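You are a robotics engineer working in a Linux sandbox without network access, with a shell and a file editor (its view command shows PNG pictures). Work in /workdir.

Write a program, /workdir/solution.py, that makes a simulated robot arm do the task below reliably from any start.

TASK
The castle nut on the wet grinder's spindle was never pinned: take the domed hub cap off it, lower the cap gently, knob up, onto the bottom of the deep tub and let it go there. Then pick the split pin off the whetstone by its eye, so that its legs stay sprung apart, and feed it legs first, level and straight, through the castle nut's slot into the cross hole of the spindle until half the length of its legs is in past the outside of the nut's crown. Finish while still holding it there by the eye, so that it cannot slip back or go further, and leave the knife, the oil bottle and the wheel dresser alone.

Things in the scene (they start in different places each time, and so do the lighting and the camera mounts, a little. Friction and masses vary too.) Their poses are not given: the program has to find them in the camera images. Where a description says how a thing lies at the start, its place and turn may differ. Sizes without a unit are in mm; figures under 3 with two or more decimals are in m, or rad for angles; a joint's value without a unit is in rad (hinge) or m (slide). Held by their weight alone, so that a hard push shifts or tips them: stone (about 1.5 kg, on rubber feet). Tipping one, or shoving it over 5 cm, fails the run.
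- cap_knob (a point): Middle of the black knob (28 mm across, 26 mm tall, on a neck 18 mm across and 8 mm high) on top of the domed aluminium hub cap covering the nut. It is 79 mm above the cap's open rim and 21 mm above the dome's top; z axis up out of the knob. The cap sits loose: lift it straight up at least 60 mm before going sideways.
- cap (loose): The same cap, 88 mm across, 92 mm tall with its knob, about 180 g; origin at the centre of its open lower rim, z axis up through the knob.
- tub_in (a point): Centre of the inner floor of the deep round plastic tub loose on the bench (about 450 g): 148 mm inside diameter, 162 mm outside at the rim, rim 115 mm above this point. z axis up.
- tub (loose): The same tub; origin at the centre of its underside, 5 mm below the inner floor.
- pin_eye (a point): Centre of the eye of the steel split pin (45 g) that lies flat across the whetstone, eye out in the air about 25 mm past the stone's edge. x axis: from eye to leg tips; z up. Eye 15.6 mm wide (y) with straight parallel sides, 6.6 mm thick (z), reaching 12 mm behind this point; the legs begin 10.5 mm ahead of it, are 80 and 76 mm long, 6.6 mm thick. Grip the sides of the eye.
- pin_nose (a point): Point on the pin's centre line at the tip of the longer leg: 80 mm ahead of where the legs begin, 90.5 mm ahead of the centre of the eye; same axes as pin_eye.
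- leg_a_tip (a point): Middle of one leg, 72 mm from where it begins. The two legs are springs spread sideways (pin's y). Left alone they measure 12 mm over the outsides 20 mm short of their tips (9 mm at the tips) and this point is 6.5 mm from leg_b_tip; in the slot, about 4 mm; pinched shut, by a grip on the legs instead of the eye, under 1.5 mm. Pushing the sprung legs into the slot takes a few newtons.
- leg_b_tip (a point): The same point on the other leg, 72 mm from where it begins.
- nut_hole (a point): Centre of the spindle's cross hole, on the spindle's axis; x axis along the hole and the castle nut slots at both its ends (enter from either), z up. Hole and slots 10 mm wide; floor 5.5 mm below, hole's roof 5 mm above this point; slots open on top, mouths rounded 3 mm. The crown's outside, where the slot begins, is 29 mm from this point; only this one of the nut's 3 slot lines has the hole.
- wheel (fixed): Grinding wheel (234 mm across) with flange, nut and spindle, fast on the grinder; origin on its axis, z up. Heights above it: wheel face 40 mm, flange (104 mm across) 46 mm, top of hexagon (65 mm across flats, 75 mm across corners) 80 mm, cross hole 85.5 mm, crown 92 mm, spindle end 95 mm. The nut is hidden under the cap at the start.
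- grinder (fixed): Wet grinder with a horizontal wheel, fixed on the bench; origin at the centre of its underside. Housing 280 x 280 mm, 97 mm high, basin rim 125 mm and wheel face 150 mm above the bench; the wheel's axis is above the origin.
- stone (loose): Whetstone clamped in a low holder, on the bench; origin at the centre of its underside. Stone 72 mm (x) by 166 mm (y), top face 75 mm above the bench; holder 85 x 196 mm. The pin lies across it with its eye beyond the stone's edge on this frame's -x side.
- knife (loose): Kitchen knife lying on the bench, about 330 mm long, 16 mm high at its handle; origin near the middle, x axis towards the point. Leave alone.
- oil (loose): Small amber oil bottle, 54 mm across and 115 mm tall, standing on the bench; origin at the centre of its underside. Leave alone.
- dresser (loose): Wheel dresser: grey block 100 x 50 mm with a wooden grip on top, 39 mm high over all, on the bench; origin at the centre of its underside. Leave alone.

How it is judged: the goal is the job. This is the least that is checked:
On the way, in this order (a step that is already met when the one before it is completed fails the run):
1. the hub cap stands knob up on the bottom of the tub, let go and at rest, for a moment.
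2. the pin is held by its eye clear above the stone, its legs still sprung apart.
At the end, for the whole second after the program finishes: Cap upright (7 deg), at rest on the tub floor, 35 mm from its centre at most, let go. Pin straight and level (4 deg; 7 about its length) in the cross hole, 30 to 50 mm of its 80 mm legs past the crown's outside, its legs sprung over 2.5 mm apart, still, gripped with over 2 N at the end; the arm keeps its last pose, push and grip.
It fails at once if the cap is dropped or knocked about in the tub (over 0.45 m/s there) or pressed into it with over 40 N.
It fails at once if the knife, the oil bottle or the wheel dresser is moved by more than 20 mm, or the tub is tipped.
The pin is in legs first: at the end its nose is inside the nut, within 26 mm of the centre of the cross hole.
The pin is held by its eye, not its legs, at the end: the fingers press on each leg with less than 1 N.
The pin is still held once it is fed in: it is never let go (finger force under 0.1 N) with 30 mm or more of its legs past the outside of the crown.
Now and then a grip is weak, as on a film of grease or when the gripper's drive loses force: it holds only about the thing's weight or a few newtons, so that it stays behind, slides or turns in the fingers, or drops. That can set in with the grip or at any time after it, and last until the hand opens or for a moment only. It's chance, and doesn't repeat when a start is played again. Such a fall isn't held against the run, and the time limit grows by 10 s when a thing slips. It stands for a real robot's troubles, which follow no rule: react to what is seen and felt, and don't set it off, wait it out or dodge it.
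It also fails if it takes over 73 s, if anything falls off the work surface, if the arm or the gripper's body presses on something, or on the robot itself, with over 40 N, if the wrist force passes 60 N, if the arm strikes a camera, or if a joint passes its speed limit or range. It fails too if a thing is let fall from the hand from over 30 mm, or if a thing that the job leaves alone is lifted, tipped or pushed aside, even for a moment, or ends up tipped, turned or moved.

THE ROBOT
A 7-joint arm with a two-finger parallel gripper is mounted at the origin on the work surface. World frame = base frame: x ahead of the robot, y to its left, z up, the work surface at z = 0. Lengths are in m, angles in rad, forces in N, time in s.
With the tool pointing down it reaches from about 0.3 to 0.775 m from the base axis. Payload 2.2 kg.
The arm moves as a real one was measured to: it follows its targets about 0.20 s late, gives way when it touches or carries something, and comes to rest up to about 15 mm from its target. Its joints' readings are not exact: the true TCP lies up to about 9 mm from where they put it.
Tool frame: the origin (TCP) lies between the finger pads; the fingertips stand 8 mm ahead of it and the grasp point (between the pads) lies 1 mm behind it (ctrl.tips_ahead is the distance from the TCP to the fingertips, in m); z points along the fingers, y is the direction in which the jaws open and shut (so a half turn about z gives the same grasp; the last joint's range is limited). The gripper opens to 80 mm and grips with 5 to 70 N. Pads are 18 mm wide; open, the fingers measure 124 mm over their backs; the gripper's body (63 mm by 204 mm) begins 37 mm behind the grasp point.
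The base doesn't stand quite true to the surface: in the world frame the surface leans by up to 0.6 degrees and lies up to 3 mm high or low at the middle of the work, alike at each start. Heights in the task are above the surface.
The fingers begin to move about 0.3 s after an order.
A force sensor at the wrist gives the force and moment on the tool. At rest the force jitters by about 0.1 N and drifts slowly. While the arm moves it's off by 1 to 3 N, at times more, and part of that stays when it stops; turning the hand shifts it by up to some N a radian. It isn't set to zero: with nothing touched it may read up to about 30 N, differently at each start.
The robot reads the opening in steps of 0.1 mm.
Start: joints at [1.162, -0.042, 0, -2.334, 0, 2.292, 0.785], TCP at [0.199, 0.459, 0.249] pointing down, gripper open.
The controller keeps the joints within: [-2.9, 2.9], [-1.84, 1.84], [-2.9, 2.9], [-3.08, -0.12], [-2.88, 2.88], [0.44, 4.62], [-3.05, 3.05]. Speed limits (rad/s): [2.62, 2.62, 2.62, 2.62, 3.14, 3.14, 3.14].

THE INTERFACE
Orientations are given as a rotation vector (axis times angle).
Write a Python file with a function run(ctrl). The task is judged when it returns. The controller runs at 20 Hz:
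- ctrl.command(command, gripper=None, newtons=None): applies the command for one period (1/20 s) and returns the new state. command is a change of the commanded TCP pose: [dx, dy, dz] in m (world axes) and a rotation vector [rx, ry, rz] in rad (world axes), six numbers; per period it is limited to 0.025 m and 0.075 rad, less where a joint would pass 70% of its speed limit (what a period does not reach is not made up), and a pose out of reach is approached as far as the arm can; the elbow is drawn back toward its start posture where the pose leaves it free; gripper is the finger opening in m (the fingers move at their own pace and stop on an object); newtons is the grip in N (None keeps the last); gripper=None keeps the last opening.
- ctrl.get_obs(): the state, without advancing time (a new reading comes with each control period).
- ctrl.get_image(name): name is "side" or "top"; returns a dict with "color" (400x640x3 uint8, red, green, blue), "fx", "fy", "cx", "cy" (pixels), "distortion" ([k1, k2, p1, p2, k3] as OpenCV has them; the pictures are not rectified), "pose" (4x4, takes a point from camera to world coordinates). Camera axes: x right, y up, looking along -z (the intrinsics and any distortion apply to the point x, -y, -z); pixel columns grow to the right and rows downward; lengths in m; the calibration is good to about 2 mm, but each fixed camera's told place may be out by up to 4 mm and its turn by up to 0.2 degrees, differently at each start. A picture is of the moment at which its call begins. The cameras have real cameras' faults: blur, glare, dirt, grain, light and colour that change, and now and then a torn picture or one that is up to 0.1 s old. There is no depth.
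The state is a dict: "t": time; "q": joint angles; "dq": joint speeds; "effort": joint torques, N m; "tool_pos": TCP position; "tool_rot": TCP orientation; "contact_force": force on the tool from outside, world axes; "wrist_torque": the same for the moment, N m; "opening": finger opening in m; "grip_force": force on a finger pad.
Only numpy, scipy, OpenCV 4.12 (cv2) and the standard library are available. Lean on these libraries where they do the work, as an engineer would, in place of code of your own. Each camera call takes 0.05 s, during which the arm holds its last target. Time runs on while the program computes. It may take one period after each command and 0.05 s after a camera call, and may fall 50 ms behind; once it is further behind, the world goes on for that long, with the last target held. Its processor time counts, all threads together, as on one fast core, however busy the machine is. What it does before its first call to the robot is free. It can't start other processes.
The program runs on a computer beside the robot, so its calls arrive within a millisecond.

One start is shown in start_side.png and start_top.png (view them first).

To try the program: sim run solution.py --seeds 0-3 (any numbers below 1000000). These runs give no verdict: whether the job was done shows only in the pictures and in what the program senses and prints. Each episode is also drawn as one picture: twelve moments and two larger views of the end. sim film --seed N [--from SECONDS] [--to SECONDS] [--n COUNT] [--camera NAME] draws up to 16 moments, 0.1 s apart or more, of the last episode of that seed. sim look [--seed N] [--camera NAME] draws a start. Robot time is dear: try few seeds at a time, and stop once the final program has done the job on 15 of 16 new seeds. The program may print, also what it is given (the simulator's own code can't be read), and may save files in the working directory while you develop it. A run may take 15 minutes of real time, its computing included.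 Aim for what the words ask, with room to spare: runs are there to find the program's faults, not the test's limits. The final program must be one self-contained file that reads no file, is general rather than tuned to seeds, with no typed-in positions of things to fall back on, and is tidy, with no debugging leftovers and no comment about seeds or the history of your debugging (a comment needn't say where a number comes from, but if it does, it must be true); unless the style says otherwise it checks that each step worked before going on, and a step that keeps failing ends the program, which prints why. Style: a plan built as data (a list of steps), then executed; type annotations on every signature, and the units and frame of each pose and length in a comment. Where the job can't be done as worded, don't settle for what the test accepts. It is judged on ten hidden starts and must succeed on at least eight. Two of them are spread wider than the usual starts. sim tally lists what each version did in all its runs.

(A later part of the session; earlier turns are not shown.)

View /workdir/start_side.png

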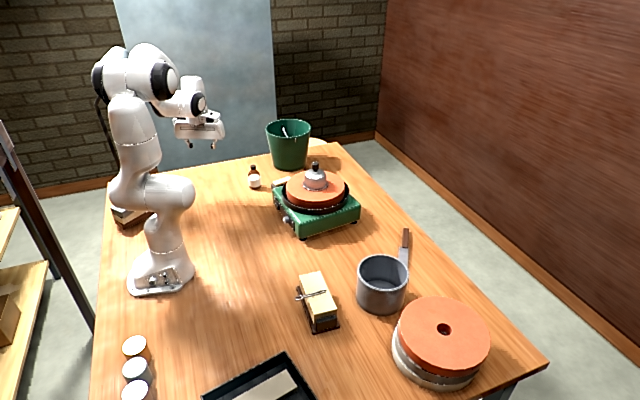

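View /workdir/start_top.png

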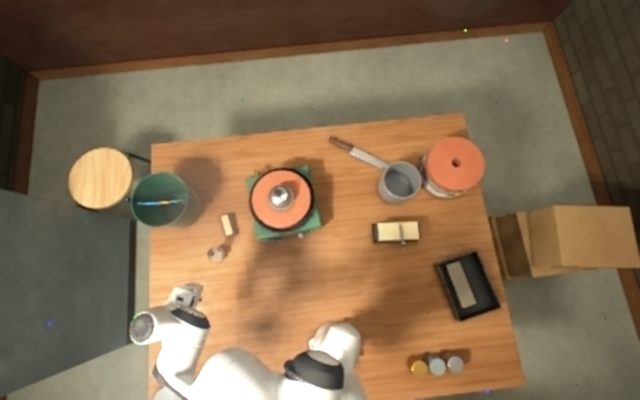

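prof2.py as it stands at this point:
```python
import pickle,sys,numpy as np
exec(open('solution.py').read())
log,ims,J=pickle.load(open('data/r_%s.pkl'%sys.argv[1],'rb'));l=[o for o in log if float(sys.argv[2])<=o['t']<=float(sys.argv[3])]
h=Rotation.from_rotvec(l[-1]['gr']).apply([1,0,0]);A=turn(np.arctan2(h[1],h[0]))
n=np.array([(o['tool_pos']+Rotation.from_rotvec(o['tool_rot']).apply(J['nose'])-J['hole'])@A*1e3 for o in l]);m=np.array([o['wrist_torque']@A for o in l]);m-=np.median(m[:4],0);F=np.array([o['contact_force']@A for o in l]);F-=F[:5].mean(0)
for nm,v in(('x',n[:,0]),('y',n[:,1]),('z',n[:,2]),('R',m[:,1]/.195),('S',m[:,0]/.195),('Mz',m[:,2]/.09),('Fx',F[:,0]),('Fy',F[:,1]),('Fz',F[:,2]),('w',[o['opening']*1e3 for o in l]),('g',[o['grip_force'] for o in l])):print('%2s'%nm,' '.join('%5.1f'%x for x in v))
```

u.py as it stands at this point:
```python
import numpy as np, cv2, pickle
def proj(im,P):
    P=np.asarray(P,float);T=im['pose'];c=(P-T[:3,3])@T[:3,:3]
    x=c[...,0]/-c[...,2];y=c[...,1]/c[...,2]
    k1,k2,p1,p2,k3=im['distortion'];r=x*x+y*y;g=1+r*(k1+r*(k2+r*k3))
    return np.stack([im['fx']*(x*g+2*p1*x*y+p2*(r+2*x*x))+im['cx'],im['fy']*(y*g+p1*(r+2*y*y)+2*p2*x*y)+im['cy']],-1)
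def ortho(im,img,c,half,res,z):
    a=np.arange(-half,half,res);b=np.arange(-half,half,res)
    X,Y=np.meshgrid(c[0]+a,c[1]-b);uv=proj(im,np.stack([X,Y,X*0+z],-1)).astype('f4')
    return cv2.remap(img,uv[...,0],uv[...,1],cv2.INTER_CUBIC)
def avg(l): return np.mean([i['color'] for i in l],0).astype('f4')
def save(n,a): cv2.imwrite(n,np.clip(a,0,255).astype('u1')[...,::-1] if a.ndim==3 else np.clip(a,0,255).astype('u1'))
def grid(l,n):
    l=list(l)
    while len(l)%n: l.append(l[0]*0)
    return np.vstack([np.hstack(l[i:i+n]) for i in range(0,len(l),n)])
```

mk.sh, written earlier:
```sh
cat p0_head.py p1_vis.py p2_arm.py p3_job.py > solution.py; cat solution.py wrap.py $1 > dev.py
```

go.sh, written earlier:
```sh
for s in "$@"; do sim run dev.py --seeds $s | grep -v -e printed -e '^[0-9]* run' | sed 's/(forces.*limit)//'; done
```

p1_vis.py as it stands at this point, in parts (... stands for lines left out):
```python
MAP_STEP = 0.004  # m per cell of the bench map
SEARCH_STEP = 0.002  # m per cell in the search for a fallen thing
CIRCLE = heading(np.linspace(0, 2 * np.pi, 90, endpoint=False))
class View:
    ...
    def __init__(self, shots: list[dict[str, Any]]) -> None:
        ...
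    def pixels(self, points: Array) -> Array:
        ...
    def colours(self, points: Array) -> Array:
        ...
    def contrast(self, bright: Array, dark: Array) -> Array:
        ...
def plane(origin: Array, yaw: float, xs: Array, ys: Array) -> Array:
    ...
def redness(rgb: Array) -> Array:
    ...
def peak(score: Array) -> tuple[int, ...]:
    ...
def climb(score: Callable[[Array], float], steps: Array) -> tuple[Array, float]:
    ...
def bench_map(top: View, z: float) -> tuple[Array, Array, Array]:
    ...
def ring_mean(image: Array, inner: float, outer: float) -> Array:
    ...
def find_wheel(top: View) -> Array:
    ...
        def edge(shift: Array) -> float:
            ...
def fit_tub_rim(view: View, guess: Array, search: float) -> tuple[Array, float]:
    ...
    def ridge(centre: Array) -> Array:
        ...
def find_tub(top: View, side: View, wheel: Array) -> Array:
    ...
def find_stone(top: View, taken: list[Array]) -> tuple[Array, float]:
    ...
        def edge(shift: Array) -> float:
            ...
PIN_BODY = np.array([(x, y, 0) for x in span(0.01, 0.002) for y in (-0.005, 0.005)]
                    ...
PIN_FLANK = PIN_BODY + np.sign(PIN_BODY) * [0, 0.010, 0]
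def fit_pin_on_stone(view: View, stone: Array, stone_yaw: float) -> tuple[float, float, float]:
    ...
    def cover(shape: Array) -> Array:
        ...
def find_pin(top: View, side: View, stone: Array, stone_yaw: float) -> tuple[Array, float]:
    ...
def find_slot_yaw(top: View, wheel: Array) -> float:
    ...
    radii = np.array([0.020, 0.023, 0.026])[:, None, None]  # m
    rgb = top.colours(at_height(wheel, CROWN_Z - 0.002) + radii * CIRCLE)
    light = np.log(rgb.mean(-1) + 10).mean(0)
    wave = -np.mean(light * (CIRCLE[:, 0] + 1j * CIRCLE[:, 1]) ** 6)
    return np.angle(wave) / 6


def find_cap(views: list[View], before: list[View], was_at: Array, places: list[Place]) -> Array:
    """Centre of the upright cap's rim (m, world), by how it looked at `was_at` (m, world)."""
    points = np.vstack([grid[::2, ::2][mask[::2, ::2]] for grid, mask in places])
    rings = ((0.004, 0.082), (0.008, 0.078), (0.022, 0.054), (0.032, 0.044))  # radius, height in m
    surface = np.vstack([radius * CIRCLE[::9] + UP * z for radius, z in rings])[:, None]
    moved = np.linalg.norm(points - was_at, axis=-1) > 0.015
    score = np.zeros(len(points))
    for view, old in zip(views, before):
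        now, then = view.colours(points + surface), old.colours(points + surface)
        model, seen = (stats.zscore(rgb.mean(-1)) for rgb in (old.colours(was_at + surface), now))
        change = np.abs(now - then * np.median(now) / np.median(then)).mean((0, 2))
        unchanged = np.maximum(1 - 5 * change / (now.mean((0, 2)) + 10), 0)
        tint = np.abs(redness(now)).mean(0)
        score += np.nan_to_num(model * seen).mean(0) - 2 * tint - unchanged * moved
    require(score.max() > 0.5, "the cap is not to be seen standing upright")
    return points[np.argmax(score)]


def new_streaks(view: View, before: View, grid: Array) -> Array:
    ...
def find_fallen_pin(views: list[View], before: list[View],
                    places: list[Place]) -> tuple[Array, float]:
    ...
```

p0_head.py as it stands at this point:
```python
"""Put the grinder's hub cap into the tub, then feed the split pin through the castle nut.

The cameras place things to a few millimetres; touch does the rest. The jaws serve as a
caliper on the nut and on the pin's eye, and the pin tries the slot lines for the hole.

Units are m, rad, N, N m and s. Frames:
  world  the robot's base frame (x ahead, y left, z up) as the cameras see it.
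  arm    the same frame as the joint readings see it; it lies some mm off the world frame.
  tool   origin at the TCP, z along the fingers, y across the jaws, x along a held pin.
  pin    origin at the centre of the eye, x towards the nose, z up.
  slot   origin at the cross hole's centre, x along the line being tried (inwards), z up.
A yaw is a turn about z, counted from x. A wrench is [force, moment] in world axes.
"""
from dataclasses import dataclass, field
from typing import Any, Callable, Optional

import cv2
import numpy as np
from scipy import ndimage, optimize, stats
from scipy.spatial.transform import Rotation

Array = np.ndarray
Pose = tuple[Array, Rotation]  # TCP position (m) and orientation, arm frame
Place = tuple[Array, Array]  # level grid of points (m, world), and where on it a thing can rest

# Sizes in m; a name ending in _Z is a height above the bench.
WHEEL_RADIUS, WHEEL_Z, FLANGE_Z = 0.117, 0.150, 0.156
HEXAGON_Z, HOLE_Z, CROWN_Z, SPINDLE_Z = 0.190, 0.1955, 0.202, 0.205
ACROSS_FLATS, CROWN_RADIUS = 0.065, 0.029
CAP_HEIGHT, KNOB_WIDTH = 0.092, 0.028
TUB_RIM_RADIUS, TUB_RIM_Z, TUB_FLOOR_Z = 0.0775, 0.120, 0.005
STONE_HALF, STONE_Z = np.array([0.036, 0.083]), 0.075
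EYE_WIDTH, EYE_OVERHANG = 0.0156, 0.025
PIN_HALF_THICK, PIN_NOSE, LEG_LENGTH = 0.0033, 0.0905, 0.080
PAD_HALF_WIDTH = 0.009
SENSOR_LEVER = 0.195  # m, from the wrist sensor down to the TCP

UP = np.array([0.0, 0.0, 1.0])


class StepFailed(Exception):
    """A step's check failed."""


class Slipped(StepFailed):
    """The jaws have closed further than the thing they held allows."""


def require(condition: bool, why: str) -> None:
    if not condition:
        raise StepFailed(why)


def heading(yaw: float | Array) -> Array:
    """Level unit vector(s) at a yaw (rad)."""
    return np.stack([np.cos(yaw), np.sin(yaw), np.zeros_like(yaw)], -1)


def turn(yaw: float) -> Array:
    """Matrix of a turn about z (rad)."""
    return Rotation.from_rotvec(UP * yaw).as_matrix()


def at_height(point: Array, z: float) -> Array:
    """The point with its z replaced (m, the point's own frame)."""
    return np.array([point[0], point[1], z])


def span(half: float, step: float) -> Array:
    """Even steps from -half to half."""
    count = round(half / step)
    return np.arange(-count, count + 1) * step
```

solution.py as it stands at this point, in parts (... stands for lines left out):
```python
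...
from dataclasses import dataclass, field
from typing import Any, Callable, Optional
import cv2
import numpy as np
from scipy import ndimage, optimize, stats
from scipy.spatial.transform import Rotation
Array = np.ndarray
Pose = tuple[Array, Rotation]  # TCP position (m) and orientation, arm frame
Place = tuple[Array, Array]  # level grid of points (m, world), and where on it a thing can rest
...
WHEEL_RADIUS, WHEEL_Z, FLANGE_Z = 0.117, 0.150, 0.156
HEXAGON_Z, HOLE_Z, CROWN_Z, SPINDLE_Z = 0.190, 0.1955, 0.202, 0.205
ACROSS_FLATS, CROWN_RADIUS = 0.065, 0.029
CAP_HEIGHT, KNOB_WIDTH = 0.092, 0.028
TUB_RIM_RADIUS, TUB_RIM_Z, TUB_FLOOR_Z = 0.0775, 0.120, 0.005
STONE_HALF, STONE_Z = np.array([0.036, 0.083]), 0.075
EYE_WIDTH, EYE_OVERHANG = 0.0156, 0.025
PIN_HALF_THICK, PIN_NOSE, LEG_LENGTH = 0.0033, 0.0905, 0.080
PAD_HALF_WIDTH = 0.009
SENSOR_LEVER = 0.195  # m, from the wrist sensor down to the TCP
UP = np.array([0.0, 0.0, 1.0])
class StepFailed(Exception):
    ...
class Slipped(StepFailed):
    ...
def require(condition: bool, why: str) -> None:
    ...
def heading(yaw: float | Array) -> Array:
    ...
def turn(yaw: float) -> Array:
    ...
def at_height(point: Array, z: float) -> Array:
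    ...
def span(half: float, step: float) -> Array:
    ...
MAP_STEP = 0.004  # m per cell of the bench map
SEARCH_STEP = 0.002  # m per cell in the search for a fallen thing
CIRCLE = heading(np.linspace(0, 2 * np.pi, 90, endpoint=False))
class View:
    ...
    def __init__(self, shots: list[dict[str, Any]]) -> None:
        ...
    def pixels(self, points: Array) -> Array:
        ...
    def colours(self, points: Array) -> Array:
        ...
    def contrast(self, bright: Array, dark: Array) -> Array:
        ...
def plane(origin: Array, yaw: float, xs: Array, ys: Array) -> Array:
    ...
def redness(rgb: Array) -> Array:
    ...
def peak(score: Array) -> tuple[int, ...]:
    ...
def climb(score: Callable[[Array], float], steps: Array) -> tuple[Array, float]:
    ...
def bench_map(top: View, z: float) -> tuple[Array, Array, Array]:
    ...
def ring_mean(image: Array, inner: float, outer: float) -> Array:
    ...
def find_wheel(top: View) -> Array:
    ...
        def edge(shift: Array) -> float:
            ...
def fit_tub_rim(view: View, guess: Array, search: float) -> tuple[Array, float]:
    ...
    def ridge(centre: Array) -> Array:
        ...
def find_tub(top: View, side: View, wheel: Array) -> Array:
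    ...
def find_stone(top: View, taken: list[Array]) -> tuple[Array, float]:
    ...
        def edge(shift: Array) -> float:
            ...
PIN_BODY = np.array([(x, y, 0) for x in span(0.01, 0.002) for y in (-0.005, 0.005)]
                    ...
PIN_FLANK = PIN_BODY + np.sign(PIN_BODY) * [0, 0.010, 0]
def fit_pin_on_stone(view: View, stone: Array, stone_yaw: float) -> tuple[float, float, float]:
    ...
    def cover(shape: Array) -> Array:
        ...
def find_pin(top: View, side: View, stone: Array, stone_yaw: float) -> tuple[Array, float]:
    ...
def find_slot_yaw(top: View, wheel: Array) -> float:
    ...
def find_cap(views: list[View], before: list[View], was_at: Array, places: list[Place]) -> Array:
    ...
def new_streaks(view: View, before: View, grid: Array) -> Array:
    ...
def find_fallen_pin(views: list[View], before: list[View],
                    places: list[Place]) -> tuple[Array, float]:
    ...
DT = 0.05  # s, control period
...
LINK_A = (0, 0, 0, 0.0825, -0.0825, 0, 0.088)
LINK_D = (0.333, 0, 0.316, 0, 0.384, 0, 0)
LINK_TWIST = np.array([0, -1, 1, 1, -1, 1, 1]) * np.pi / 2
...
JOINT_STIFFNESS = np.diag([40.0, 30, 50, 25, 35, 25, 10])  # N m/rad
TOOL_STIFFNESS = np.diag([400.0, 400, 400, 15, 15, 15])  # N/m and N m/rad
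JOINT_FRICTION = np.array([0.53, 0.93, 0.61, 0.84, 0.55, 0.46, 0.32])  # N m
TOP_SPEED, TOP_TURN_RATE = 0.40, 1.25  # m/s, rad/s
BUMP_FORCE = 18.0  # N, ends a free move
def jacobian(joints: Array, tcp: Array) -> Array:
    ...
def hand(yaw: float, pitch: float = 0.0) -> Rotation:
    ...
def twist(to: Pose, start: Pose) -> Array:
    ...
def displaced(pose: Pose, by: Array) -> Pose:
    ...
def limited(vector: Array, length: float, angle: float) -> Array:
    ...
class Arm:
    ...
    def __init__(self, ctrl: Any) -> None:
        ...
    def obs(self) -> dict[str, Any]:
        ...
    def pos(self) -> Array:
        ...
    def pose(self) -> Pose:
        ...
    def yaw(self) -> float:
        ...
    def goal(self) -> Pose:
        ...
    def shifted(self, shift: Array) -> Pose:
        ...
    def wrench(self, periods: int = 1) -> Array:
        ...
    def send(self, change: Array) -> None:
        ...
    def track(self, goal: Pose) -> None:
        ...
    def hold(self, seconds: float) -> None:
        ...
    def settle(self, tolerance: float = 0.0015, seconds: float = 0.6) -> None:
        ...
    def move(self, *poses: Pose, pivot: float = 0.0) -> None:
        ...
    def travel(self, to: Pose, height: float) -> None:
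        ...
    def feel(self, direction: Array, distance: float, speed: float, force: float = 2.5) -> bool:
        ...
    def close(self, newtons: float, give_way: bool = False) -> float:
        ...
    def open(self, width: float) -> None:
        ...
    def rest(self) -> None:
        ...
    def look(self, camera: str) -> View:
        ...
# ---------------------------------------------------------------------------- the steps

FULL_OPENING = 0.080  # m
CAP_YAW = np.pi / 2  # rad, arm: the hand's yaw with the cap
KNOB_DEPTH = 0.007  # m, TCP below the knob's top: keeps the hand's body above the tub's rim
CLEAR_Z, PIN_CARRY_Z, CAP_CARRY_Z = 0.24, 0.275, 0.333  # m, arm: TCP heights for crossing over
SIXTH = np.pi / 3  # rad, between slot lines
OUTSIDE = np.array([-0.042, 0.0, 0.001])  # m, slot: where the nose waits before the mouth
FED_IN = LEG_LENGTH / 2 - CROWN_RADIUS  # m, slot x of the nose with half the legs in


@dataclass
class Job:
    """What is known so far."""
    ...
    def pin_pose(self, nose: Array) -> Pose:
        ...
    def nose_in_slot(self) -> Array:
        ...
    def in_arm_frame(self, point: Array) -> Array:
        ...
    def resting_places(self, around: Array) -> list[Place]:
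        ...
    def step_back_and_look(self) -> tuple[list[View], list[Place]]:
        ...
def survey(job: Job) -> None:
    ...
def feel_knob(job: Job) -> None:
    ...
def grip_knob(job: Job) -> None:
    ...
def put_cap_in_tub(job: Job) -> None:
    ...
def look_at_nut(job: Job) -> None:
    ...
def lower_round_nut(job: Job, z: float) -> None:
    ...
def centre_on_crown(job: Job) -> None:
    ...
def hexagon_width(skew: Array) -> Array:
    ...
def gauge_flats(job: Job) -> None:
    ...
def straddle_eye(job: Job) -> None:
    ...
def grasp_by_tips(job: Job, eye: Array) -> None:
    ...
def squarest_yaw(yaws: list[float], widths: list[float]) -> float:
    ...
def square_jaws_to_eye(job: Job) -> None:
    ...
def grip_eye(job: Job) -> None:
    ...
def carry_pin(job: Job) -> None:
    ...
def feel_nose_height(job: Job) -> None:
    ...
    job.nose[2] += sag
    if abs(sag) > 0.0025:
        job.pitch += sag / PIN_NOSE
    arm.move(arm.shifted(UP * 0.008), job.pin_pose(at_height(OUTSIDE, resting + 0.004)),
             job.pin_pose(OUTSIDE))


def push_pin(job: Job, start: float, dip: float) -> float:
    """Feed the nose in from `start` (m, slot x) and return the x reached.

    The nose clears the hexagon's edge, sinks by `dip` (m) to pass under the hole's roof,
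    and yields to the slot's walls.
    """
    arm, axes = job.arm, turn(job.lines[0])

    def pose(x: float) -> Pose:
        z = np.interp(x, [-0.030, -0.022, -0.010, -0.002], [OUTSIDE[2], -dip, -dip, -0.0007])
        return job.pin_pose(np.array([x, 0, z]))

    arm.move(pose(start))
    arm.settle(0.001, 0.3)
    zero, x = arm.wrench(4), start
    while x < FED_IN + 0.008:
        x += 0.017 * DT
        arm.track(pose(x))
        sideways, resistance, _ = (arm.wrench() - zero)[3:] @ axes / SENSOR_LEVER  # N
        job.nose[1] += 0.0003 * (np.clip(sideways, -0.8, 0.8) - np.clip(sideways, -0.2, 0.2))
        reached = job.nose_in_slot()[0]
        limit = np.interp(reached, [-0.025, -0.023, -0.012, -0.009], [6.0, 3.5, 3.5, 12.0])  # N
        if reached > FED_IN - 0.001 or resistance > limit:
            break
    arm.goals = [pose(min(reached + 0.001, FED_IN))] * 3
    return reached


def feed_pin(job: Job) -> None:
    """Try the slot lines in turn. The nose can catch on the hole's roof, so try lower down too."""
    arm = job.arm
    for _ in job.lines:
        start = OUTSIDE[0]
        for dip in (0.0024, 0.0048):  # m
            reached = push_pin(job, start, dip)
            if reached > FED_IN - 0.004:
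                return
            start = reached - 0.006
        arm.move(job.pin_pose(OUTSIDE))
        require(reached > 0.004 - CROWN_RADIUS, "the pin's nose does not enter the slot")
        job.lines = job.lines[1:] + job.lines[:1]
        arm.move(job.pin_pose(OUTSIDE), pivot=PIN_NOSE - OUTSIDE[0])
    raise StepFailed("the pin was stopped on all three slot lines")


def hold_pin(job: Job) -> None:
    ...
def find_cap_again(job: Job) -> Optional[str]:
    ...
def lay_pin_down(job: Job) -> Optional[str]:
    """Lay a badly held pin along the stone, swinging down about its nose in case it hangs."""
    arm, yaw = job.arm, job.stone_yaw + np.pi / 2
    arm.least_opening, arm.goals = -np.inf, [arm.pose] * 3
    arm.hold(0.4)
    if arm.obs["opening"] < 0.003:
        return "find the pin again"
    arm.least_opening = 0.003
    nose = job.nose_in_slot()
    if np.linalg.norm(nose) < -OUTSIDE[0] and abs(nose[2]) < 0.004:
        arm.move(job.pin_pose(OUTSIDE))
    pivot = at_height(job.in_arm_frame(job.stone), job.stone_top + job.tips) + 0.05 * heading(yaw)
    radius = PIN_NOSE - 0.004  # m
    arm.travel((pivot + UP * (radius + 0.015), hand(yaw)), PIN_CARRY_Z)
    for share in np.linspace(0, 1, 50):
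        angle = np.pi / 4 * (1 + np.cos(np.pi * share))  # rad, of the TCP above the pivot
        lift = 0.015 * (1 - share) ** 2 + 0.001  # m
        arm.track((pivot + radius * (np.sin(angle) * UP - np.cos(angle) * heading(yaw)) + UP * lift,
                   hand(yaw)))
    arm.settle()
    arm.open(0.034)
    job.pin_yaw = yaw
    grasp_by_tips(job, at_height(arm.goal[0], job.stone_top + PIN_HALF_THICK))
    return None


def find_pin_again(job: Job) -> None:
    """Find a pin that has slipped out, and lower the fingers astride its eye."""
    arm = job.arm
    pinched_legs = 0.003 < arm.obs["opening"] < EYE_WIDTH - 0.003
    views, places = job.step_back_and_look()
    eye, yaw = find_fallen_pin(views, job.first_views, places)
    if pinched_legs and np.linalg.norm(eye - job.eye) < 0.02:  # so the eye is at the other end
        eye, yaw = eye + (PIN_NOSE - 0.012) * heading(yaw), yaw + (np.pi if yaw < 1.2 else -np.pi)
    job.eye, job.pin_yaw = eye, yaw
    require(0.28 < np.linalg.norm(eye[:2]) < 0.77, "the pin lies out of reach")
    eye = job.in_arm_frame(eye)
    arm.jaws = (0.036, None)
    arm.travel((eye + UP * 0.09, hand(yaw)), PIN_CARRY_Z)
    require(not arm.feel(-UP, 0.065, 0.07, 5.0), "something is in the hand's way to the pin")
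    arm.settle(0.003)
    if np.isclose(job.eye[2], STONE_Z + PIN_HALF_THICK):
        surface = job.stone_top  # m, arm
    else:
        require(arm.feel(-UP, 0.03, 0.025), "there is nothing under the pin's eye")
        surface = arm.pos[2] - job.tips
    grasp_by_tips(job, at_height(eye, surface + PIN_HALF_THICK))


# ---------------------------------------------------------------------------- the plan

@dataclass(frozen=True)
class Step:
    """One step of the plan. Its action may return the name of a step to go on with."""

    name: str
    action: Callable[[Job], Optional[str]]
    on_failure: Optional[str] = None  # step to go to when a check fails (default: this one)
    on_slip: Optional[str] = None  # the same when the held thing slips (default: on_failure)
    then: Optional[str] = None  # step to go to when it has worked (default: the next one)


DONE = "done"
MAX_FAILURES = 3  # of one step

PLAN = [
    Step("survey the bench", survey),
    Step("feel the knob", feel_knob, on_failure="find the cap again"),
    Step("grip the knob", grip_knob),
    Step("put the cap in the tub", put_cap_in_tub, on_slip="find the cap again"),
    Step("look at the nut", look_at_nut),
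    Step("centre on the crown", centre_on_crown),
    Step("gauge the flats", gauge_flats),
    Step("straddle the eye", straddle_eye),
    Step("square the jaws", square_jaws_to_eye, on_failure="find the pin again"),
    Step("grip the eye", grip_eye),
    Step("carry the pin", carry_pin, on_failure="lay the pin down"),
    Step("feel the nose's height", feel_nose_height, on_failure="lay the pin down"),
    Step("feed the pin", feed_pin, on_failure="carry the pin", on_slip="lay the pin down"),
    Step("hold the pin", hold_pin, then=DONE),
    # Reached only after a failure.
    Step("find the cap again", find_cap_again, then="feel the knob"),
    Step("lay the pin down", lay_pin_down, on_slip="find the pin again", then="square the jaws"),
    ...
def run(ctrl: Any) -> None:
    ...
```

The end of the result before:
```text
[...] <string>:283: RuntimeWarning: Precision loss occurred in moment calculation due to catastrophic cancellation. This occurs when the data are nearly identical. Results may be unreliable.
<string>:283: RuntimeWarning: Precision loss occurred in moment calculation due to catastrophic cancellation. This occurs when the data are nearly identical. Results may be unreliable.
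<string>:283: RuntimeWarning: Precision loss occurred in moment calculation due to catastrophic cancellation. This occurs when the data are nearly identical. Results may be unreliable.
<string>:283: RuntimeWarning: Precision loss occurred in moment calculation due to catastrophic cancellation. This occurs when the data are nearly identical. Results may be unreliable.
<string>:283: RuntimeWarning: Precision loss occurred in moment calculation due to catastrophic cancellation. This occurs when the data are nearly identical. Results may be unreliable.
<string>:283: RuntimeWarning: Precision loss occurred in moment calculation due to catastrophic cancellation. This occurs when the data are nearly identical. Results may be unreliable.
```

```bash
cd /workdir; python3 - <<'E'
def sub(s,a,b):
    assert s.count(a)==1,a; return s.replace(a,b)
s=open('p1_vis.py').read()
s=sub(s,"        model, seen = (stats.zscore(rgb.mean(-1)) for rgb in (old.colours(was_at + surface), now))\n","        likeness = (pattern(old.colours(was_at + surface)) * pattern(now)).mean(0)\n")
s=sub(s,"np.nan_to_num(model * seen).mean(0)","likeness")
s=sub(s,"np.median(now) / np.median(then)","(np.median(now) + 1) / (np.median(then) + 1)")
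s=sub(s,"def find_cap(",'''def pattern(rgb: Array) -> Array:
    """Brightness along the first axis, scaled to zero mean and about unit spread."""
    grey = rgb.mean(-1)
    return (grey - grey.mean(0)) / (grey.std(0) + 2)


def find_cap(''')
open('p1_vis.py','w').write(s)
E
sed -i 's/optimize, stats/optimize/' p0_head.py
(cat inj.py; echo "FAULTS={'put_cap_in_tub':(0,.5,(.034,50)),'carry_pin':(.8,.6,(.01535,5))}") > h.py; sh mk.sh h.py; sh go.sh 0-0
(cat inj.py; echo "FAULTS={'carry_pin':(0,.5,(.02,50))}") > h.py; sh mk.sh h.py; sh go.sh 3-3
```

```text
seed 0: stopped at 73.00 s: out of time (73.0 s, 0.55 s of it while the program computed)
  peaks : {'wrist_N': 8.78, 'joint_speed': 0.52}
    0.0 survey  key 2831812 wheel [583.8 103.7] tub [ 500.3 -415.3] stone [ 605.2 -188.6] -23 pin -23
    6.2 grip_knob  [90.0° 27.13 50N]
    7.2 s, put the cap in the tub: it slipped in the fingers
    17.4 grip_knob  [90.0° 27.13 50N]
    22.5 put_cap_in_tub  off [2.6 0.  2.6] z 97.7
    30.2 centre_on_crown  [66.9° 57.78 40N] [6.9° 57.78 40N] off [ 6.9 -1.5  2.6] z 205.7 slot 7.0
    34.0 gauge_flats  [-15.0° 67.91 14N] [-31.1° 67.09 15N] slot 7.0
    39.9 straddle_eye  grasp-eye [7.3 1.3 5.3]
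    41.0 square_jaws_to_eye  [-23.3° 15.53 8N]
    41.5 grip_eye  [-23.3° 14.58 70N]
    47.8 feel_nose_height  nose [90.5  0.  -0.3] pitch 0.0
    65.8 feed_pin  <6° [-10.7  -0.3  -3.6] t=50.5> <6° [-10.8  -0.4  -4.1] t=52.0> <-54° [-16.5   0.2  -2.6] t=56.4> <-54° [-16.8  -0.5  -3.9] t=57.5> <66° [-14.4  -0.   -2.4] t=62.6> <66° [-14.4   0.1  -4.8] t=63.8>
    65.8 s, feed the pin: the pin was stopped on all three slot lines
    71.1 feel_nose_height  nose [90.5 -0.8 -0.8] pitch 0.0
    73.0 feed_pin  <6° [-19.1  -0.3  -2.1] t=73.0>
seed 0 drawn, picture: /workdir/pics/film_71_0.png
seed 3: stopped at 83.00 s: out of time (83.0 s, 1.2 s of it while the program computed)
  peaks : {'wrist_N': 12.8, 'joint_speed': 0.62}
    0.0 survey  key 3101959 wheel [517.3 160.1] tub [ 415.8 -181.1] stone [ 434.6 -418.2] 4 pin -1
    6.0 grip_knob  [90.0° 27.13 50N]
    10.7 put_cap_in_tub  off [1.8 0.  1.7] z 94.4
    18.0 centre_on_crown  [84.8° 57.91 40N] [25.1° 57.91 40N] off [6.7 2.1 1.7] z 204.8 slot 25.1
    21.8 gauge_flats  [3.0° 68.45 14N] [-13.0° 66.56 15N] slot 25.1
    28.1 straddle_eye  grasp-eye [4.  1.1 6.9]
    30.6 square_jaws_to_eye  [-0.7° 15.66 8N] [-2.3° 15.53 8N]
    31.1 grip_eye  [-2.2° 14.71 70N]
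    32.0 s, carry the pin: it slipped in the fingers
    46.5 square_jaws_to_eye  [3.9° 15.93 8N] [0.6° 15.39 8N]
    47.0 grip_eye  [1.1° 13.91 70N]
    53.1 s, feel the nose's height: the pin's nose did not meet the spindle
    61.0 square_jaws_to_eye  [94.5° 15.39 8N]
    61.5 grip_eye  [94.5° 14.04 70N]
    68.3 feel_nose_height  nose [90.5  0.   7. ] pitch 0.0
    83.0 feed_pin  <23° [-4.3 -0.1 -4.4] t=71.6> <23° [-4.2  0.8 -4.5] t=73.3> <-37° [-8.3  1.4 -2.7] t=78.6> <-37° [-8.3  1.2 -2.8] t=80.3>
seed 3 drawn, picture: /workdir/pics/film_72_3.png
```

```bash
cd /workdir; python3 prof2.py 2831812 49.2 50.55;echo; python3 prof2.py 2831812 50.8 52.05; echo; python3 prof2.py 2831812 55.4 56.45;echo; python3 prof2.py 2831812 61.6 62.65; echo; python3 prof2.py 3101959 70.2 71.65; echo;  python3 prof2.py 2963952 53.8 56.6
```

```text
 x -27.1 -26.3 -25.4 -24.5 -23.8 -23.0 -22.2 -21.3 -20.2 -19.1 -18.2 -17.4 -16.7 -15.8 -14.9 -14.0 -13.2 -12.4 -11.6 -11.1 -11.1 -11.1 -11.0 -10.9 -10.8 -10.8 -10.7 -10.6
 y   0.2   0.2   0.2   0.1   0.1   0.1   0.1   0.2   0.2   0.2   0.2   0.2   0.2   0.3   0.4   0.5   0.5   0.5   0.5   0.5   0.5   0.5   0.5   0.5   0.5   0.5   0.4   0.4
 z   0.2  -0.2  -0.5  -0.9  -1.2  -1.7  -2.0  -2.0  -1.8  -1.6  -1.6  -1.7  -1.8  -1.8  -1.8  -1.7  -1.7  -1.8  -1.8  -2.1  -2.5  -2.8  -2.9  -2.9  -3.0  -3.0  -3.1  -3.2
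 R   0.1  -0.0   0.0  -0.0  -0.1   0.0   0.1   0.0   0.0  -0.0  -0.0   0.1   0.1   0.1   0.0   0.0   0.0   0.1   0.0   2.1   2.2   3.0   4.6   5.4   5.7   6.5   7.7   8.9
 S   0.0  -0.0  -0.0   0.0   0.0   0.0  -0.1   0.1  -0.1  -0.1   0.0   0.0   0.1   0.0  -0.0   0.0   0.0   0.1   0.1  -0.0  -0.0  -0.0  -0.2  -0.2  -0.1  -0.1  -0.1  -0.1
Mz  -0.0   0.0   0.0  -0.0  -0.1   0.0   0.1  -0.1  -0.0  -0.1  -0.0  -0.0   0.0   0.1  -0.1   0.0   0.0   0.0  -0.0   0.1   0.2   0.2   0.2   0.2   0.2   0.3   0.4   0.4
Fx  -0.4  -0.2   0.4   0.2  -0.0   0.3  -0.1   0.1   0.2   0.0   0.2   0.0   0.2   0.1   0.1  -0.1   0.4   0.6   0.9  -1.8  -2.1  -2.6  -4.1  -4.9  -5.1  -5.9  -7.4  -8.5
Fy   0.4  -0.1  -0.0   0.4  -0.7  -0.4  -0.6  -0.3   0.7   0.3  -0.6  -0.7  -0.4  -0.1  -0.2   0.1  -0.2   0.2   0.2  -0.1  -0.0  -0.2  -0.4  -0.3  -0.2  -0.2  -0.4  -0.1
Fz  -0.1  -0.3   0.4   0.1  -0.0   0.0  -0.3  -0.3   0.4  -0.2   0.1   0.4  -0.3  -0.5  -0.3  -0.1  -0.2  -0.3  -0.3   0.2  -0.1   0.2  -0.0   0.6   0.3   0.3   0.7   0.5
 w  14.6  14.6  14.6  14.6  14.6  14.6  14.6  14.6  14.6  14.6  14.6  14.6  14.6  14.6  14.6  14.6  14.6  14.6  14.6  14.6  14.6  14.6  14.6  14.6  14.6  14.6  14.6  14.6
 g  70.0  70.0  70.0  70.0  70.0  70.0  70.0  70.0  70.0  70.0  70.0  70.0  70.0  70.0  70.0  70.0  70.0  70.0  70.0  70.0  70.0  70.0  70.0  70.0  70.0  70.0  70.0  70.0

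 x -11.8 -12.8 -13.7 -14.2 -14.2 -14.2 -14.4 -14.4 -14.4 -14.4 -14.5 -14.6 -14.5 -14.0 -13.4 -12.5 -11.5 -11.2 -11.2 -11.1 -11.0 -11.0 -10.9 -10.8 -10.7 -10.7
 y   0.8   0.9   1.1   1.2   1.3   1.2   1.1   1.0   1.0   1.1   1.1   1.1   0.9   0.7   0.6   0.6   0.7   0.7   0.6   0.5   0.5   0.5   0.5   0.4   0.3   0.3
 z  -3.3  -3.1  -3.0  -3.0  -2.9  -3.1  -3.2  -3.2  -3.1  -3.1  -3.1  -3.2  -3.1  -2.9  -2.9  -2.9  -3.1  -3.7  -4.2  -4.2  -3.9  -3.8  -3.7  -3.6  -3.7  -3.9
 R  -0.6  -0.0   0.0   0.1   0.1  -0.2  -0.2  -0.2   0.0  -0.2  -0.2  -0.1   0.2   0.1   0.2   0.2   0.0   2.7   3.1   4.0   5.3   5.3   6.1   7.4   8.5   7.3
 S   0.1  -0.0   0.0  -0.0   0.1   0.0   0.1   0.1   0.1   0.1   0.1   0.1   0.1   0.1   0.1   0.1   0.2  -0.1  -0.0  -0.1   0.0  -0.2  -0.1  -0.1   0.1   0.1
Mz   0.1  -0.0  -0.0   0.0   0.0  -0.0   0.1   0.1   0.2   0.1   0.0   0.0   0.1   0.1   0.2   0.1   0.1   0.2   0.2   0.2   0.4   0.2   0.4   0.4   0.7   0.8
Fx   0.3  -0.3  -0.4  -0.0   0.5   0.3   0.2   0.2   0.2   0.6   0.5   0.3  -0.2   0.3   0.0   0.1   0.4  -2.5  -3.2  -4.1  -5.1  -5.2  -5.9  -7.1  -7.8  -6.9
Fy  -0.1   0.5  -0.1  -0.1  -0.2  -0.1  -0.2  -0.4  -0.4  -0.2  -0.1  -0.0  -0.3   0.1   0.1   0.1   0.2  -0.2  -0.5  -0.6  -0.6  -0.8  -0.4  -0.5  -0.3  -0.3
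Fz   0.6   0.1  -0.2  -0.4  -0.1   0.1  -0.1   0.0   0.1   0.0   0.4  -0.1  -0.0  -0.2  -0.4  -0.2  -0.1   0.9   1.7   1.4   1.3   1.0   0.5   0.4   1.1   1.2
 w  14.6  14.6  14.6  14.6  14.6  14.6  14.6  14.6  14.6  14.6  14.6  14.6  14.6  14.6  14.6  14.6  14.6  14.6  14.6  14.6  14.6  14.6  14.6  14.6  14.6  14.6
 g  70.0  70.0  70.0  70.0  70.0  70.0  70.0  70.0  70.0  70.0  70.0  70.0  70.0  70.0  70.0  70.0  70.0  70.0  70.0  70.0  70.0  70.0  70.0  70.0  70.0  70.0

 x -29.6 -28.8 -28.2 -27.5 -26.6 -25.7 -24.9 -24.1 -23.4 -22.6 -21.6 -20.6 -19.7 -18.8 -18.0 -17.3 -17.2 -17.0 -16.7 -16.5 -16.5 -16.4
 y   0.4   0.5   0.6   0.6   0.4   0.2   0.1   0.1  -0.0  -0.2  -0.4  -0.3  -0.0   0.1   0.1   0.0   0.3   0.8   1.1   1.1   1.0   1.0
 z   1.7   1.2   0.6   0.1  -0.2  -0.4  -0.6  -0.9  -1.3  -1.7  -1.9  -2.1  -2.0  -2.0  -1.9  -1.9  -2.0  -2.0  -2.0  -2.1  -2.3  -2.4
 R  -0.0  -0.1   0.0   0.0   0.0  -0.1  -0.1   0.0   0.0   0.0   0.0  -0.0  -0.0  -0.0  -0.0   2.0   1.4   1.1   3.0   3.9   3.9   3.8
 S  -0.0   0.1  -0.0   0.0   0.0  -0.0  -0.0  -0.1  -0.0  -0.0   0.0  -0.1   0.0   0.1   0.1   0.5   0.3   0.2   0.1   0.0   0.2   0.2
Mz  -0.1   0.0  -0.0   0.0  -0.0  -0.2  -0.1   0.0  -0.0   0.0  -0.1  -0.1   0.1   0.0  -0.0   0.4   0.2   0.2   0.0   0.1   0.2   0.1
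Fx  -0.2  -0.0   0.0   0.0   0.2   0.1   0.3  -0.2  -0.4  -0.8  -0.2  -0.1   0.1   0.1   0.2  -1.4  -1.4  -1.0  -2.8  -3.7  -3.7  -3.8
Fy   0.1   0.1  -0.1  -0.0  -0.1  -0.5  -0.3  -0.0  -0.2  -0.3   0.4  -0.4  -0.1  -0.1  -0.0  -0.1   0.0   0.1  -0.1   0.3   0.1   0.1
Fz   0.4   0.3   0.2  -0.5  -0.4  -0.1  -0.5  -0.2  -0.7  -0.1  -0.3  -0.3  -0.0   0.1  -0.4  -0.3  -0.8  -0.7  -0.8  -0.4  -0.2  -0.1
 w  14.6  14.6  14.6  14.6  14.6  14.6  14.6  14.6  14.6  14.6  14.6  14.6  14.6  14.6  14.6  14.6  14.6  14.6  14.6  14.6  14.6  14.6
 g  70.0  70.0  70.0  70.0  70.0  70.0  70.0  70.0  70.0  70.0  70.0  70.0  70.0  70.0  70.0  70.0  70.0  70.0  70.0  70.0  70.0  70.0

 x -27.6 -26.9 -26.3 -25.6 -24.6 -23.6 -22.7 -21.9 -21.1 -20.4 -19.6 -18.7 -17.8 -16.9 -16.0 -15.3 -14.9 -14.6 -14.5 -14.5 -14.4 -14.3
 y   1.8   1.7   1.8   2.0   2.1   2.1   1.9   1.9   2.0   2.1   2.1   1.8   1.6   1.6   1.6   1.6   1.2   0.8   0.6   0.5   0.4   0.2
 z   1.7   1.5   1.1   0.6   0.3  -0.1  -0.3  -0.6  -1.0  -1.3  -1.6  -1.6  -1.5  -1.4  -1.3  -1.4  -1.5  -1.5  -1.6  -1.7  -1.9  -2.1
 R  -0.1  -0.0   0.1   0.0  -0.0   0.0  -0.0  -0.0   0.0   0.0   0.1   0.1   0.1   0.1   0.4   0.8   0.9   2.3   2.7   3.3   3.9   4.8
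 S  -0.0  -0.0   0.0   0.0  -0.0  -0.2  -0.3  -0.3  -0.4  -0.4  -0.4  -0.3  -0.2  -0.3  -0.4  -0.4  -0.5  -0.5  -0.5  -0.5  -0.5  -0.4
Mz   0.0  -0.1   0.0  -0.0   0.1  -0.2  -0.4  -0.4  -0.3  -0.3  -0.2  -0.3  -0.3  -0.3  -0.2  -0.3  -0.5  -0.4  -0.3  -0.3   0.0  -0.0
Fx   0.1  -0.1  -0.0   0.0   0.0   0.4   0.5   0.3   0.4  -0.2  -0.1  -0.6  -0.1  -0.1  -0.3  -0.7  -0.8  -1.7  -2.5  -3.1  -3.5  -4.6
Fy  -0.1   0.0  -0.0  -0.2   0.3  -0.6  -0.2  -0.5  -0.5  -0.4  -0.2  -0.5  -0.2  -0.6  -0.7  -0.1  -0.3  -0.5  -0.5  -0.4  -0.2  -0.3
Fz   0.2   0.3  -0.4   0.1  -0.1   0.1   0.4   0.5   0.1   0.6   0.2   0.4   0.6   0.5   0.5   0.7   0.8   0.6   0.7   0.5   0.4   0.7
 w  14.6  14.6  14.6  14.6  14.6  14.6  14.6  14.6  14.6  14.6  14.6  14.6  14.6  14.6  14.6  14.6  14.6  14.6  14.6  14.6  14.6  14.6
 g  70.0  70.0  70.0  70.0  70.0  70.0  70.0  70.0  70.0  70.0  70.0  70.0  70.0  70.0  70.0  70.0  70.0  70.0  70.0  70.0  70.0  70.0

 x -19.8 -18.9 -18.1 -17.4 -16.6 -15.8 -14.7 -13.6 -12.6 -11.8 -11.1 -10.2  -9.1  -7.8  -6.7  -5.9  -5.5  -5.4  -5.3  -5.2  -5.0  -5.0  -4.9  -4.7  -4.6  -4.6  -4.5  -4.4  -4.3  -4.2
 y   5.9   5.9   5.8   5.6   5.5   5.4   5.3   5.2   5.2   5.3   5.3   5.3   5.1   5.0   5.0   5.0   5.0   4.8   4.5   4.2   4.0   3.9   4.0   3.9   3.7   3.4   3.1   2.9   2.8   2.8
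 z  -2.2  -2.0  -2.1  -2.3  -2.4  -2.4  -2.2  -2.0  -2.0  -2.1  -2.3  -2.3  -2.0  -1.5  -1.2  -1.1  -1.3  -1.8  -2.0  -2.1  -2.2  -2.3  -2.5  -2.7  -3.1  -3.4  -3.8  -4.1  -4.4  -4.8
 R  -0.2  -0.1   0.1   0.1   0.1  -0.0  -0.0  -0.1  -0.1  -0.1   0.1   0.0   0.1   0.1  -0.0  -0.0   1.6   2.2   3.1   4.0   4.7   5.3   6.4   7.8   8.0   8.9  10.0  11.3  12.2  13.3
 S   0.3   0.1  -0.1  -0.2  -0.2  -0.1  -0.2  -0.2  -0.1  -0.2  -0.2  -0.2  -0.2  -0.3  -0.3  -0.3  -0.4  -0.3  -0.4  -0.3  -0.3  -0.4  -0.5  -0.5  -0.4  -0.4  -0.6  -0.6  -0.6  -0.7
Mz   0.2   0.0  -0.0  -0.1  -0.2  -0.1  -0.1  -0.0  -0.1  -0.1  -0.2  -0.1  -0.1  -0.2  -0.1  -0.1  -0.1  -0.0   0.0   0.1   0.1   0.2   0.3   0.4   0.5   0.5   0.6   0.7   0.9   1.0
Fx   0.1   0.3  -0.1  -0.1  -0.2  -0.6  -0.4  -0.3  -0.0   0.1  -0.6  -0.6  -0.7  -0.4   0.4   0.3  -1.3  -2.1  -3.0  -3.7  -4.7  -5.0  -6.4  -7.6  -7.7  -8.6  -9.8 -10.8 -11.6 -12.5
Fy   0.5  -0.1  -0.1  -0.3   0.1   0.1  -0.4   0.0  -0.1   0.0   0.2  -0.1  -0.1  -0.3  -0.1  -0.2  -0.4  -0.4  -0.4  -0.4  -0.2  -0.5  -0.5  -0.3  -0.8  -0.7  -0.4  -0.8  -0.3  -0.4
Fz  -0.2   0.2   0.2  -0.1  -0.1   0.1  -0.7   0.2  -0.4  -0.4  -0.5  -0.2   0.2  -0.1  -0.6  -0.4  -0.2  -0.2   0.2   0.4   0.5   0.2   0.3   0.4   0.7   1.3   1.0   1.1   1.5   1.7
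 w  14.0  14.0  14.0  14.0  14.0  14.0  14.0  14.0  14.0  14.0  14.0  14.0  14.0  14.0  14.0  14.0  14.0  14.0  14.0  14.0  14.0  14.0  14.0  14.0  14.0  14.0  14.0  14.0  14.0  14.0
 g  70.0  70.0  70.0  69.9  69.9  69.9  69.9  69.9  69.9  69.9  69.9  69.9  69.9  69.9  69.9  69.9  69.9  69.9  69.9  69.9  69.9  69.9  69.9  69.9  69.9  69.9  69.9  69.9  69.9  69.9

 x -24.1 -24.0 -23.7 -23.8 -24.0 -24.2 -24.2 -24.2 -24.1 -23.9 -23.3 -22.5 -21.3 -20.0 -19.0 -18.2 -17.4 -16.5 -15.6 -15.1 -15.1 -15.0 -14.9 -14.8 -14.9 -15.0 -15.2 -15.6 -16.8 -18.6 -20.8 -22.5 -23.4 -23.6 -23.6 -23.7 -23.8 -23.8 -23.6 -23.3 -22.8 -21.8 -20.4 -18.9 -17.9 -17.2 -16.6 -15.8 -14.9 -13.8 -12.9 -12.0 -11.1 -10.1  -9.2  -8.6  -7.8
 y   0.9   0.7   0.9   0.9   0.7   0.4   0.3   0.4   0.4   0.1  -0.5  -0.8  -0.6  -0.4  -0.5  -0.8  -0.9  -0.7  -0.4  -0.6  -0.9  -0.9  -0.7  -0.5  -0.6  -0.4  -0.3  -0.3  -0.3  -0.0   0.5   1.1   1.2   0.8   0.6   0.5   0.5   0.5   0.3  -0.1  -0.6  -0.7  -0.7  -0.8  -1.0  -1.2  -1.2  -0.9  -0.7  -0.8  -1.2  -1.5  -1.4  -1.2  -1.2  -1.4  -1.6
 z  -4.2  -3.9  -3.5  -3.5  -3.8  -4.2  -4.2  -3.9  -3.7  -3.9  -4.1  -4.1  -3.8  -3.6  -3.7  -4.0  -4.3  -4.1  -3.8  -3.9  -4.3  -4.5  -4.5  -4.4  -4.4  -4.5  -4.0  -3.0  -1.6   0.0   1.4   2.4   2.9   3.0   2.9   2.8   2.7   2.7   2.7   2.6   2.5   2.5   2.7   2.7   2.5   2.2   2.0   2.1   2.3   2.4   2.4   2.3   2.3   2.5   2.6   2.6   2.6
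 R  -0.0   0.1   0.0  -0.2  -0.5  -0.7  -0.5  -0.0  -0.0   0.0  -0.1   0.0   0.0  -0.0  -0.0  -0.1  -0.2  -0.0  -0.0   2.2   2.1   3.2   5.1   5.0   4.0   1.6   0.4  -0.3  -0.3  -0.1   0.1   0.3   0.3  -0.1  -0.0  -0.1   0.0   0.0   0.2   0.1   0.3   0.2   0.2   0.0  -0.1   0.0   0.1   0.2   0.2   0.1   0.1   0.1   0.2   0.1   0.2   0.2   0.2
 S  -0.1  -0.0   0.0   0.0   0.1   0.1   0.3   0.1   0.3   0.3   0.3   0.3   0.3   0.3   0.3   0.2   0.2   0.1   0.2   0.0   0.1  -0.1  -0.2  -0.2  -0.1   0.0   0.0   0.1   0.0   0.0  -0.0  -0.0   0.0  -0.1   0.1   0.0   0.1   0.1   0.2   0.2   0.3   0.3   0.3   0.3   0.3   0.3   0.3   0.3   0.2   0.3   0.2   0.2   0.2   0.1   0.1   0.1   0.2
Mz   0.0  -0.1   0.0  -0.0   0.1   0.1   0.2   0.1   0.2   0.2   0.4   0.4   0.3   0.2   0.2   0.2   0.3   0.2   0.1   0.1   0.2   0.1   0.0   0.1   0.1   0.1   0.0   0.1   0.2   0.1  -0.0  -0.1  -0.0   0.0   0.1   0.1  -0.0   0.1   0.0   0.1   0.3   0.4   0.3   0.3   0.3   0.3   0.3   0.2   0.2   0.1   0.2   0.2   0.3   0.1   0.2   0.2   0.2
Fx  -0.8  -0.4   0.3   0.4   0.6   0.7   0.7   0.3   0.4  -0.1  -0.2  -0.3  -0.7   0.1   0.3   0.0   0.0   0.5   0.6  -1.1  -1.6  -3.1  -4.8  -4.7  -3.3  -1.6  -0.2   0.8   0.6   0.9   0.1  -1.0   0.3   0.9   0.4   0.6   0.6   0.6   0.7   0.6   0.3  -0.0   0.6   0.7   0.6   0.7   0.6   0.7   0.2   0.1   0.3   0.5   0.5   0.4   0.1   0.2  -0.0
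Fy  -0.2  -0.2   0.1   0.0   0.3   0.1  -0.2  -0.2   0.2   0.3   0.4  -0.1   0.2   0.7   0.4  -0.4  -0.3  -0.6  -0.4  -0.7  -0.0  -0.3  -0.5  -0.7  -0.2  -0.5  -0.5  -0.3   0.5   0.0   0.4  -0.3  -0.6  -0.5  -0.1  -0.1   0.0  -0.0   0.1   0.2   0.5   0.2  -0.2  -0.1  -0.3  -0.1  -0.0  -0.1  -0.1  -0.1   0.3   0.2  -0.4  -0.2  -0.1  -0.2  -0.1
Fz   0.2  -0.2  -0.2  -0.0   0.2   0.2   0.5   0.0   0.6   0.3   0.1   0.4   0.4   0.5   0.2   0.4   0.8   0.9   0.8   0.9   0.9   1.3   1.2   1.2   1.0   0.7  -0.1  -0.9  -0.8  -0.9  -0.6  -0.3  -0.5  -0.5  -0.4  -0.3  -0.5  -0.5  -0.5  -0.3  -0.4  -0.9  -1.0  -0.8  -0.4  -0.4  -0.4  -0.6  -0.7  -0.1  -0.6  -0.9  -0.6  -0.4  -0.4  -0.8  -0.3
 w  14.7  14.7  14.7  14.7  14.7  14.7  14.7  14.7  14.7  14.7  14.7  14.7  14.7  14.7  14.7  14.7  14.7  14.7  14.7  14.7  14.7  14.7  14.7  14.7  14.7  14.7  14.7  14.7  14.7  14.7  14.7  14.7  14.7  14.7  14.7  14.7  14.7  14.7  14.7  14.7  14.7  14.7  14.7  14.7  14.7  14.7  14.7  14.7  14.7  14.7  14.7  14.7  14.7  14.7  14.7  14.7  14.7
 g  69.9  69.9  69.9  69.9  69.9  69.9  69.9  69.9  69.9  69.9  69.9  69.9  69.9  69.9  69.9  69.9  69.9  69.9  69.9  69.9  69.9  69.9  69.9  69.9  69.9  69.9  69.9  69.9  69.9  69.9  69.9  69.9  69.9  69.9  69.9  69.9  69.9  69.9  69.9  69.9  69.9  69.9  69.9  69.9  69.9  69.9  69.9  69.9  69.9  69.9  69.9  69.9  69.9  69.9  69.9  69.9  69.9
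```

```bash
cd /workdir; cp data/r_3101959.pkl data/f_1.pkl; python3 - <<'E'
def sub(s,a,b):
    assert s.count(a)==1,a; return s.replace(a,b)
s=open('p3_job.py').read()
a=s.index('def push_pin');b=s.index('        arm.move(job.pin_pose(OUTSIDE))\n        require(reached')
s=s[:a]+'''def push_pin(job: Job, start: float, z: float) -> float:
    """Feed the nose in from x = `start` at height z, yielding sideways; return the x reached.

    All three are in m, slot frame.
    """
    arm, axes = job.arm, turn(job.lines[0])
    arm.move(job.pin_pose(np.array([start, 0, z])))
    arm.settle(0.001, 0.3)
    zero = arm.wrench(4)
    for x in np.arange(start, FED_IN + 0.008, 0.019 * DT):
        arm.track(job.pin_pose(np.array([x, 0, z])))
        sideways, resistance, _ = (arm.wrench() - zero)[3:] @ axes / SENSOR_LEVER  # N
        job.nose[1] += 0.0003 * (np.clip(sideways, -0.8, 0.8) - np.clip(sideways, -0.2, 0.2))
        reached = job.nose_in_slot()[0]
        if reached > FED_IN - 0.001 or resistance > (5.0 if reached < -0.008 else 10.0):
            break
    arm.goals = [job.pin_pose(np.array([min(reached + 0.001, FED_IN), 0, z]))] * 3
    return reached


def feed_pin(job: Job) -> None:
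    """Try the slot lines in turn, each at a few heights: the nose can catch on the hole's lip."""
    arm = job.arm
    for _ in job.lines:
        start = OUTSIDE[0]
        for lift in (0.0, 0.002, -0.002):  # m
            reached = push_pin(job, start, OUTSIDE[2] + lift)
            if reached > FED_IN - 0.004:
                return
            start = reached - 0.007
'''+s[b:]
s=sub(s,"[-0.042, 0.0, 0.001]","[-0.042, 0.0, 0.0013]")
open('p3_job.py','w').write(s)
E
cat > h.py <<'E'
def HOOK(n, job):
    global FED_IN
    if n!='feed_pin': return
    FED_IN=-.004;st=OUTSIDE[0]
    for z in 1.3,0,2.5,3.5,-1,4.5,-2,5.5,1.3:
        r=push_pin(job,st,z*1e-3);print(z,job.nose_in_slot()*1e3,job.arm.wrench(4)[2].round(1));st=-.025
    raise SystemExit
E
sh mk.sh h.py; sh go.sh 0-0 | tail -12
cat > tf.py <<'E'
from u import *
import glob,time
exec(open('solution.py').read())
L=[]
for f in sorted(glob.glob('data/f_*')):
    log,ims,J=pickle.load(open(f,'rb'));B=[View(i[2]) for i in ims[:2]];I=[i for i in ims if i[0]=='find_pin_again'];V=[View(i[2]) for i in I[:2]]
    j=Job(None,0,None);vars(j).update(J);at=[o for o in log if o['step']=='find_pin_again'][0]['tool_pos']
    e0,y0=find_pin(*B,j.stone,j.stone_yaw);t=time.process_time();e,y=find_fallen_pin(V,B,j.resting_places(at));print(f,e0,y0,e,y,time.process_time()-t)
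    for v,b in zip(V,B):
        g=plane(e+.04*heading(y),y,span(.08,.002),span(.08,.002))
        for a in v.colours(g),np.dstack([new_streaks(v,b,g)*255]*3):
            a=cv2.resize(a,None,fx=4,fy=4,interpolation=cv2.INTER_CUBIC);cv2.circle(a,(162,82),2,(255,0,0),-1);cv2.circle(a,(162,263),2,(255,0,0),-1);L.append(a)
save('v.png',grid(L,4))
E
python3 tf.py
```

View /workdir/v.png

```text
    30.2 grip_eye  [-23.3° 14.58 70N]
    36.5 feel_nose_height  nose [90.5  0.  -1.1] pitch 0.0
    1.3 [-4.2 -0.2  1.4] -17.0
    0 [-4.6 -0.4 -0. ] -16.8
    2.5 [-4.6 -0.5  2.5] -17.0
    3.5 [-4.5 -0.5  3.6] -17.3
    -1 [-4.6 -0.4 -0.8] -16.8
    4.5 [-4.4 -0.5  4.6] -16.9
    -2 [-10.9  -0.3  -3.3] -16.0
    5.5 [-4.4 -0.2  5.3] -17.0
    1.3 [-4.6 -0.4  1.3] -17.1
seed 0 drawn, picture: /workdir/pics/film_73_0.png
data/f_1.pkl [ 0.37481148 -0.43676343  0.0783    ] -0.014404080160252908 [ 0.37940599 -0.43618237  0.0783    ] 0.06981317007977318 0.8417007700000001
```

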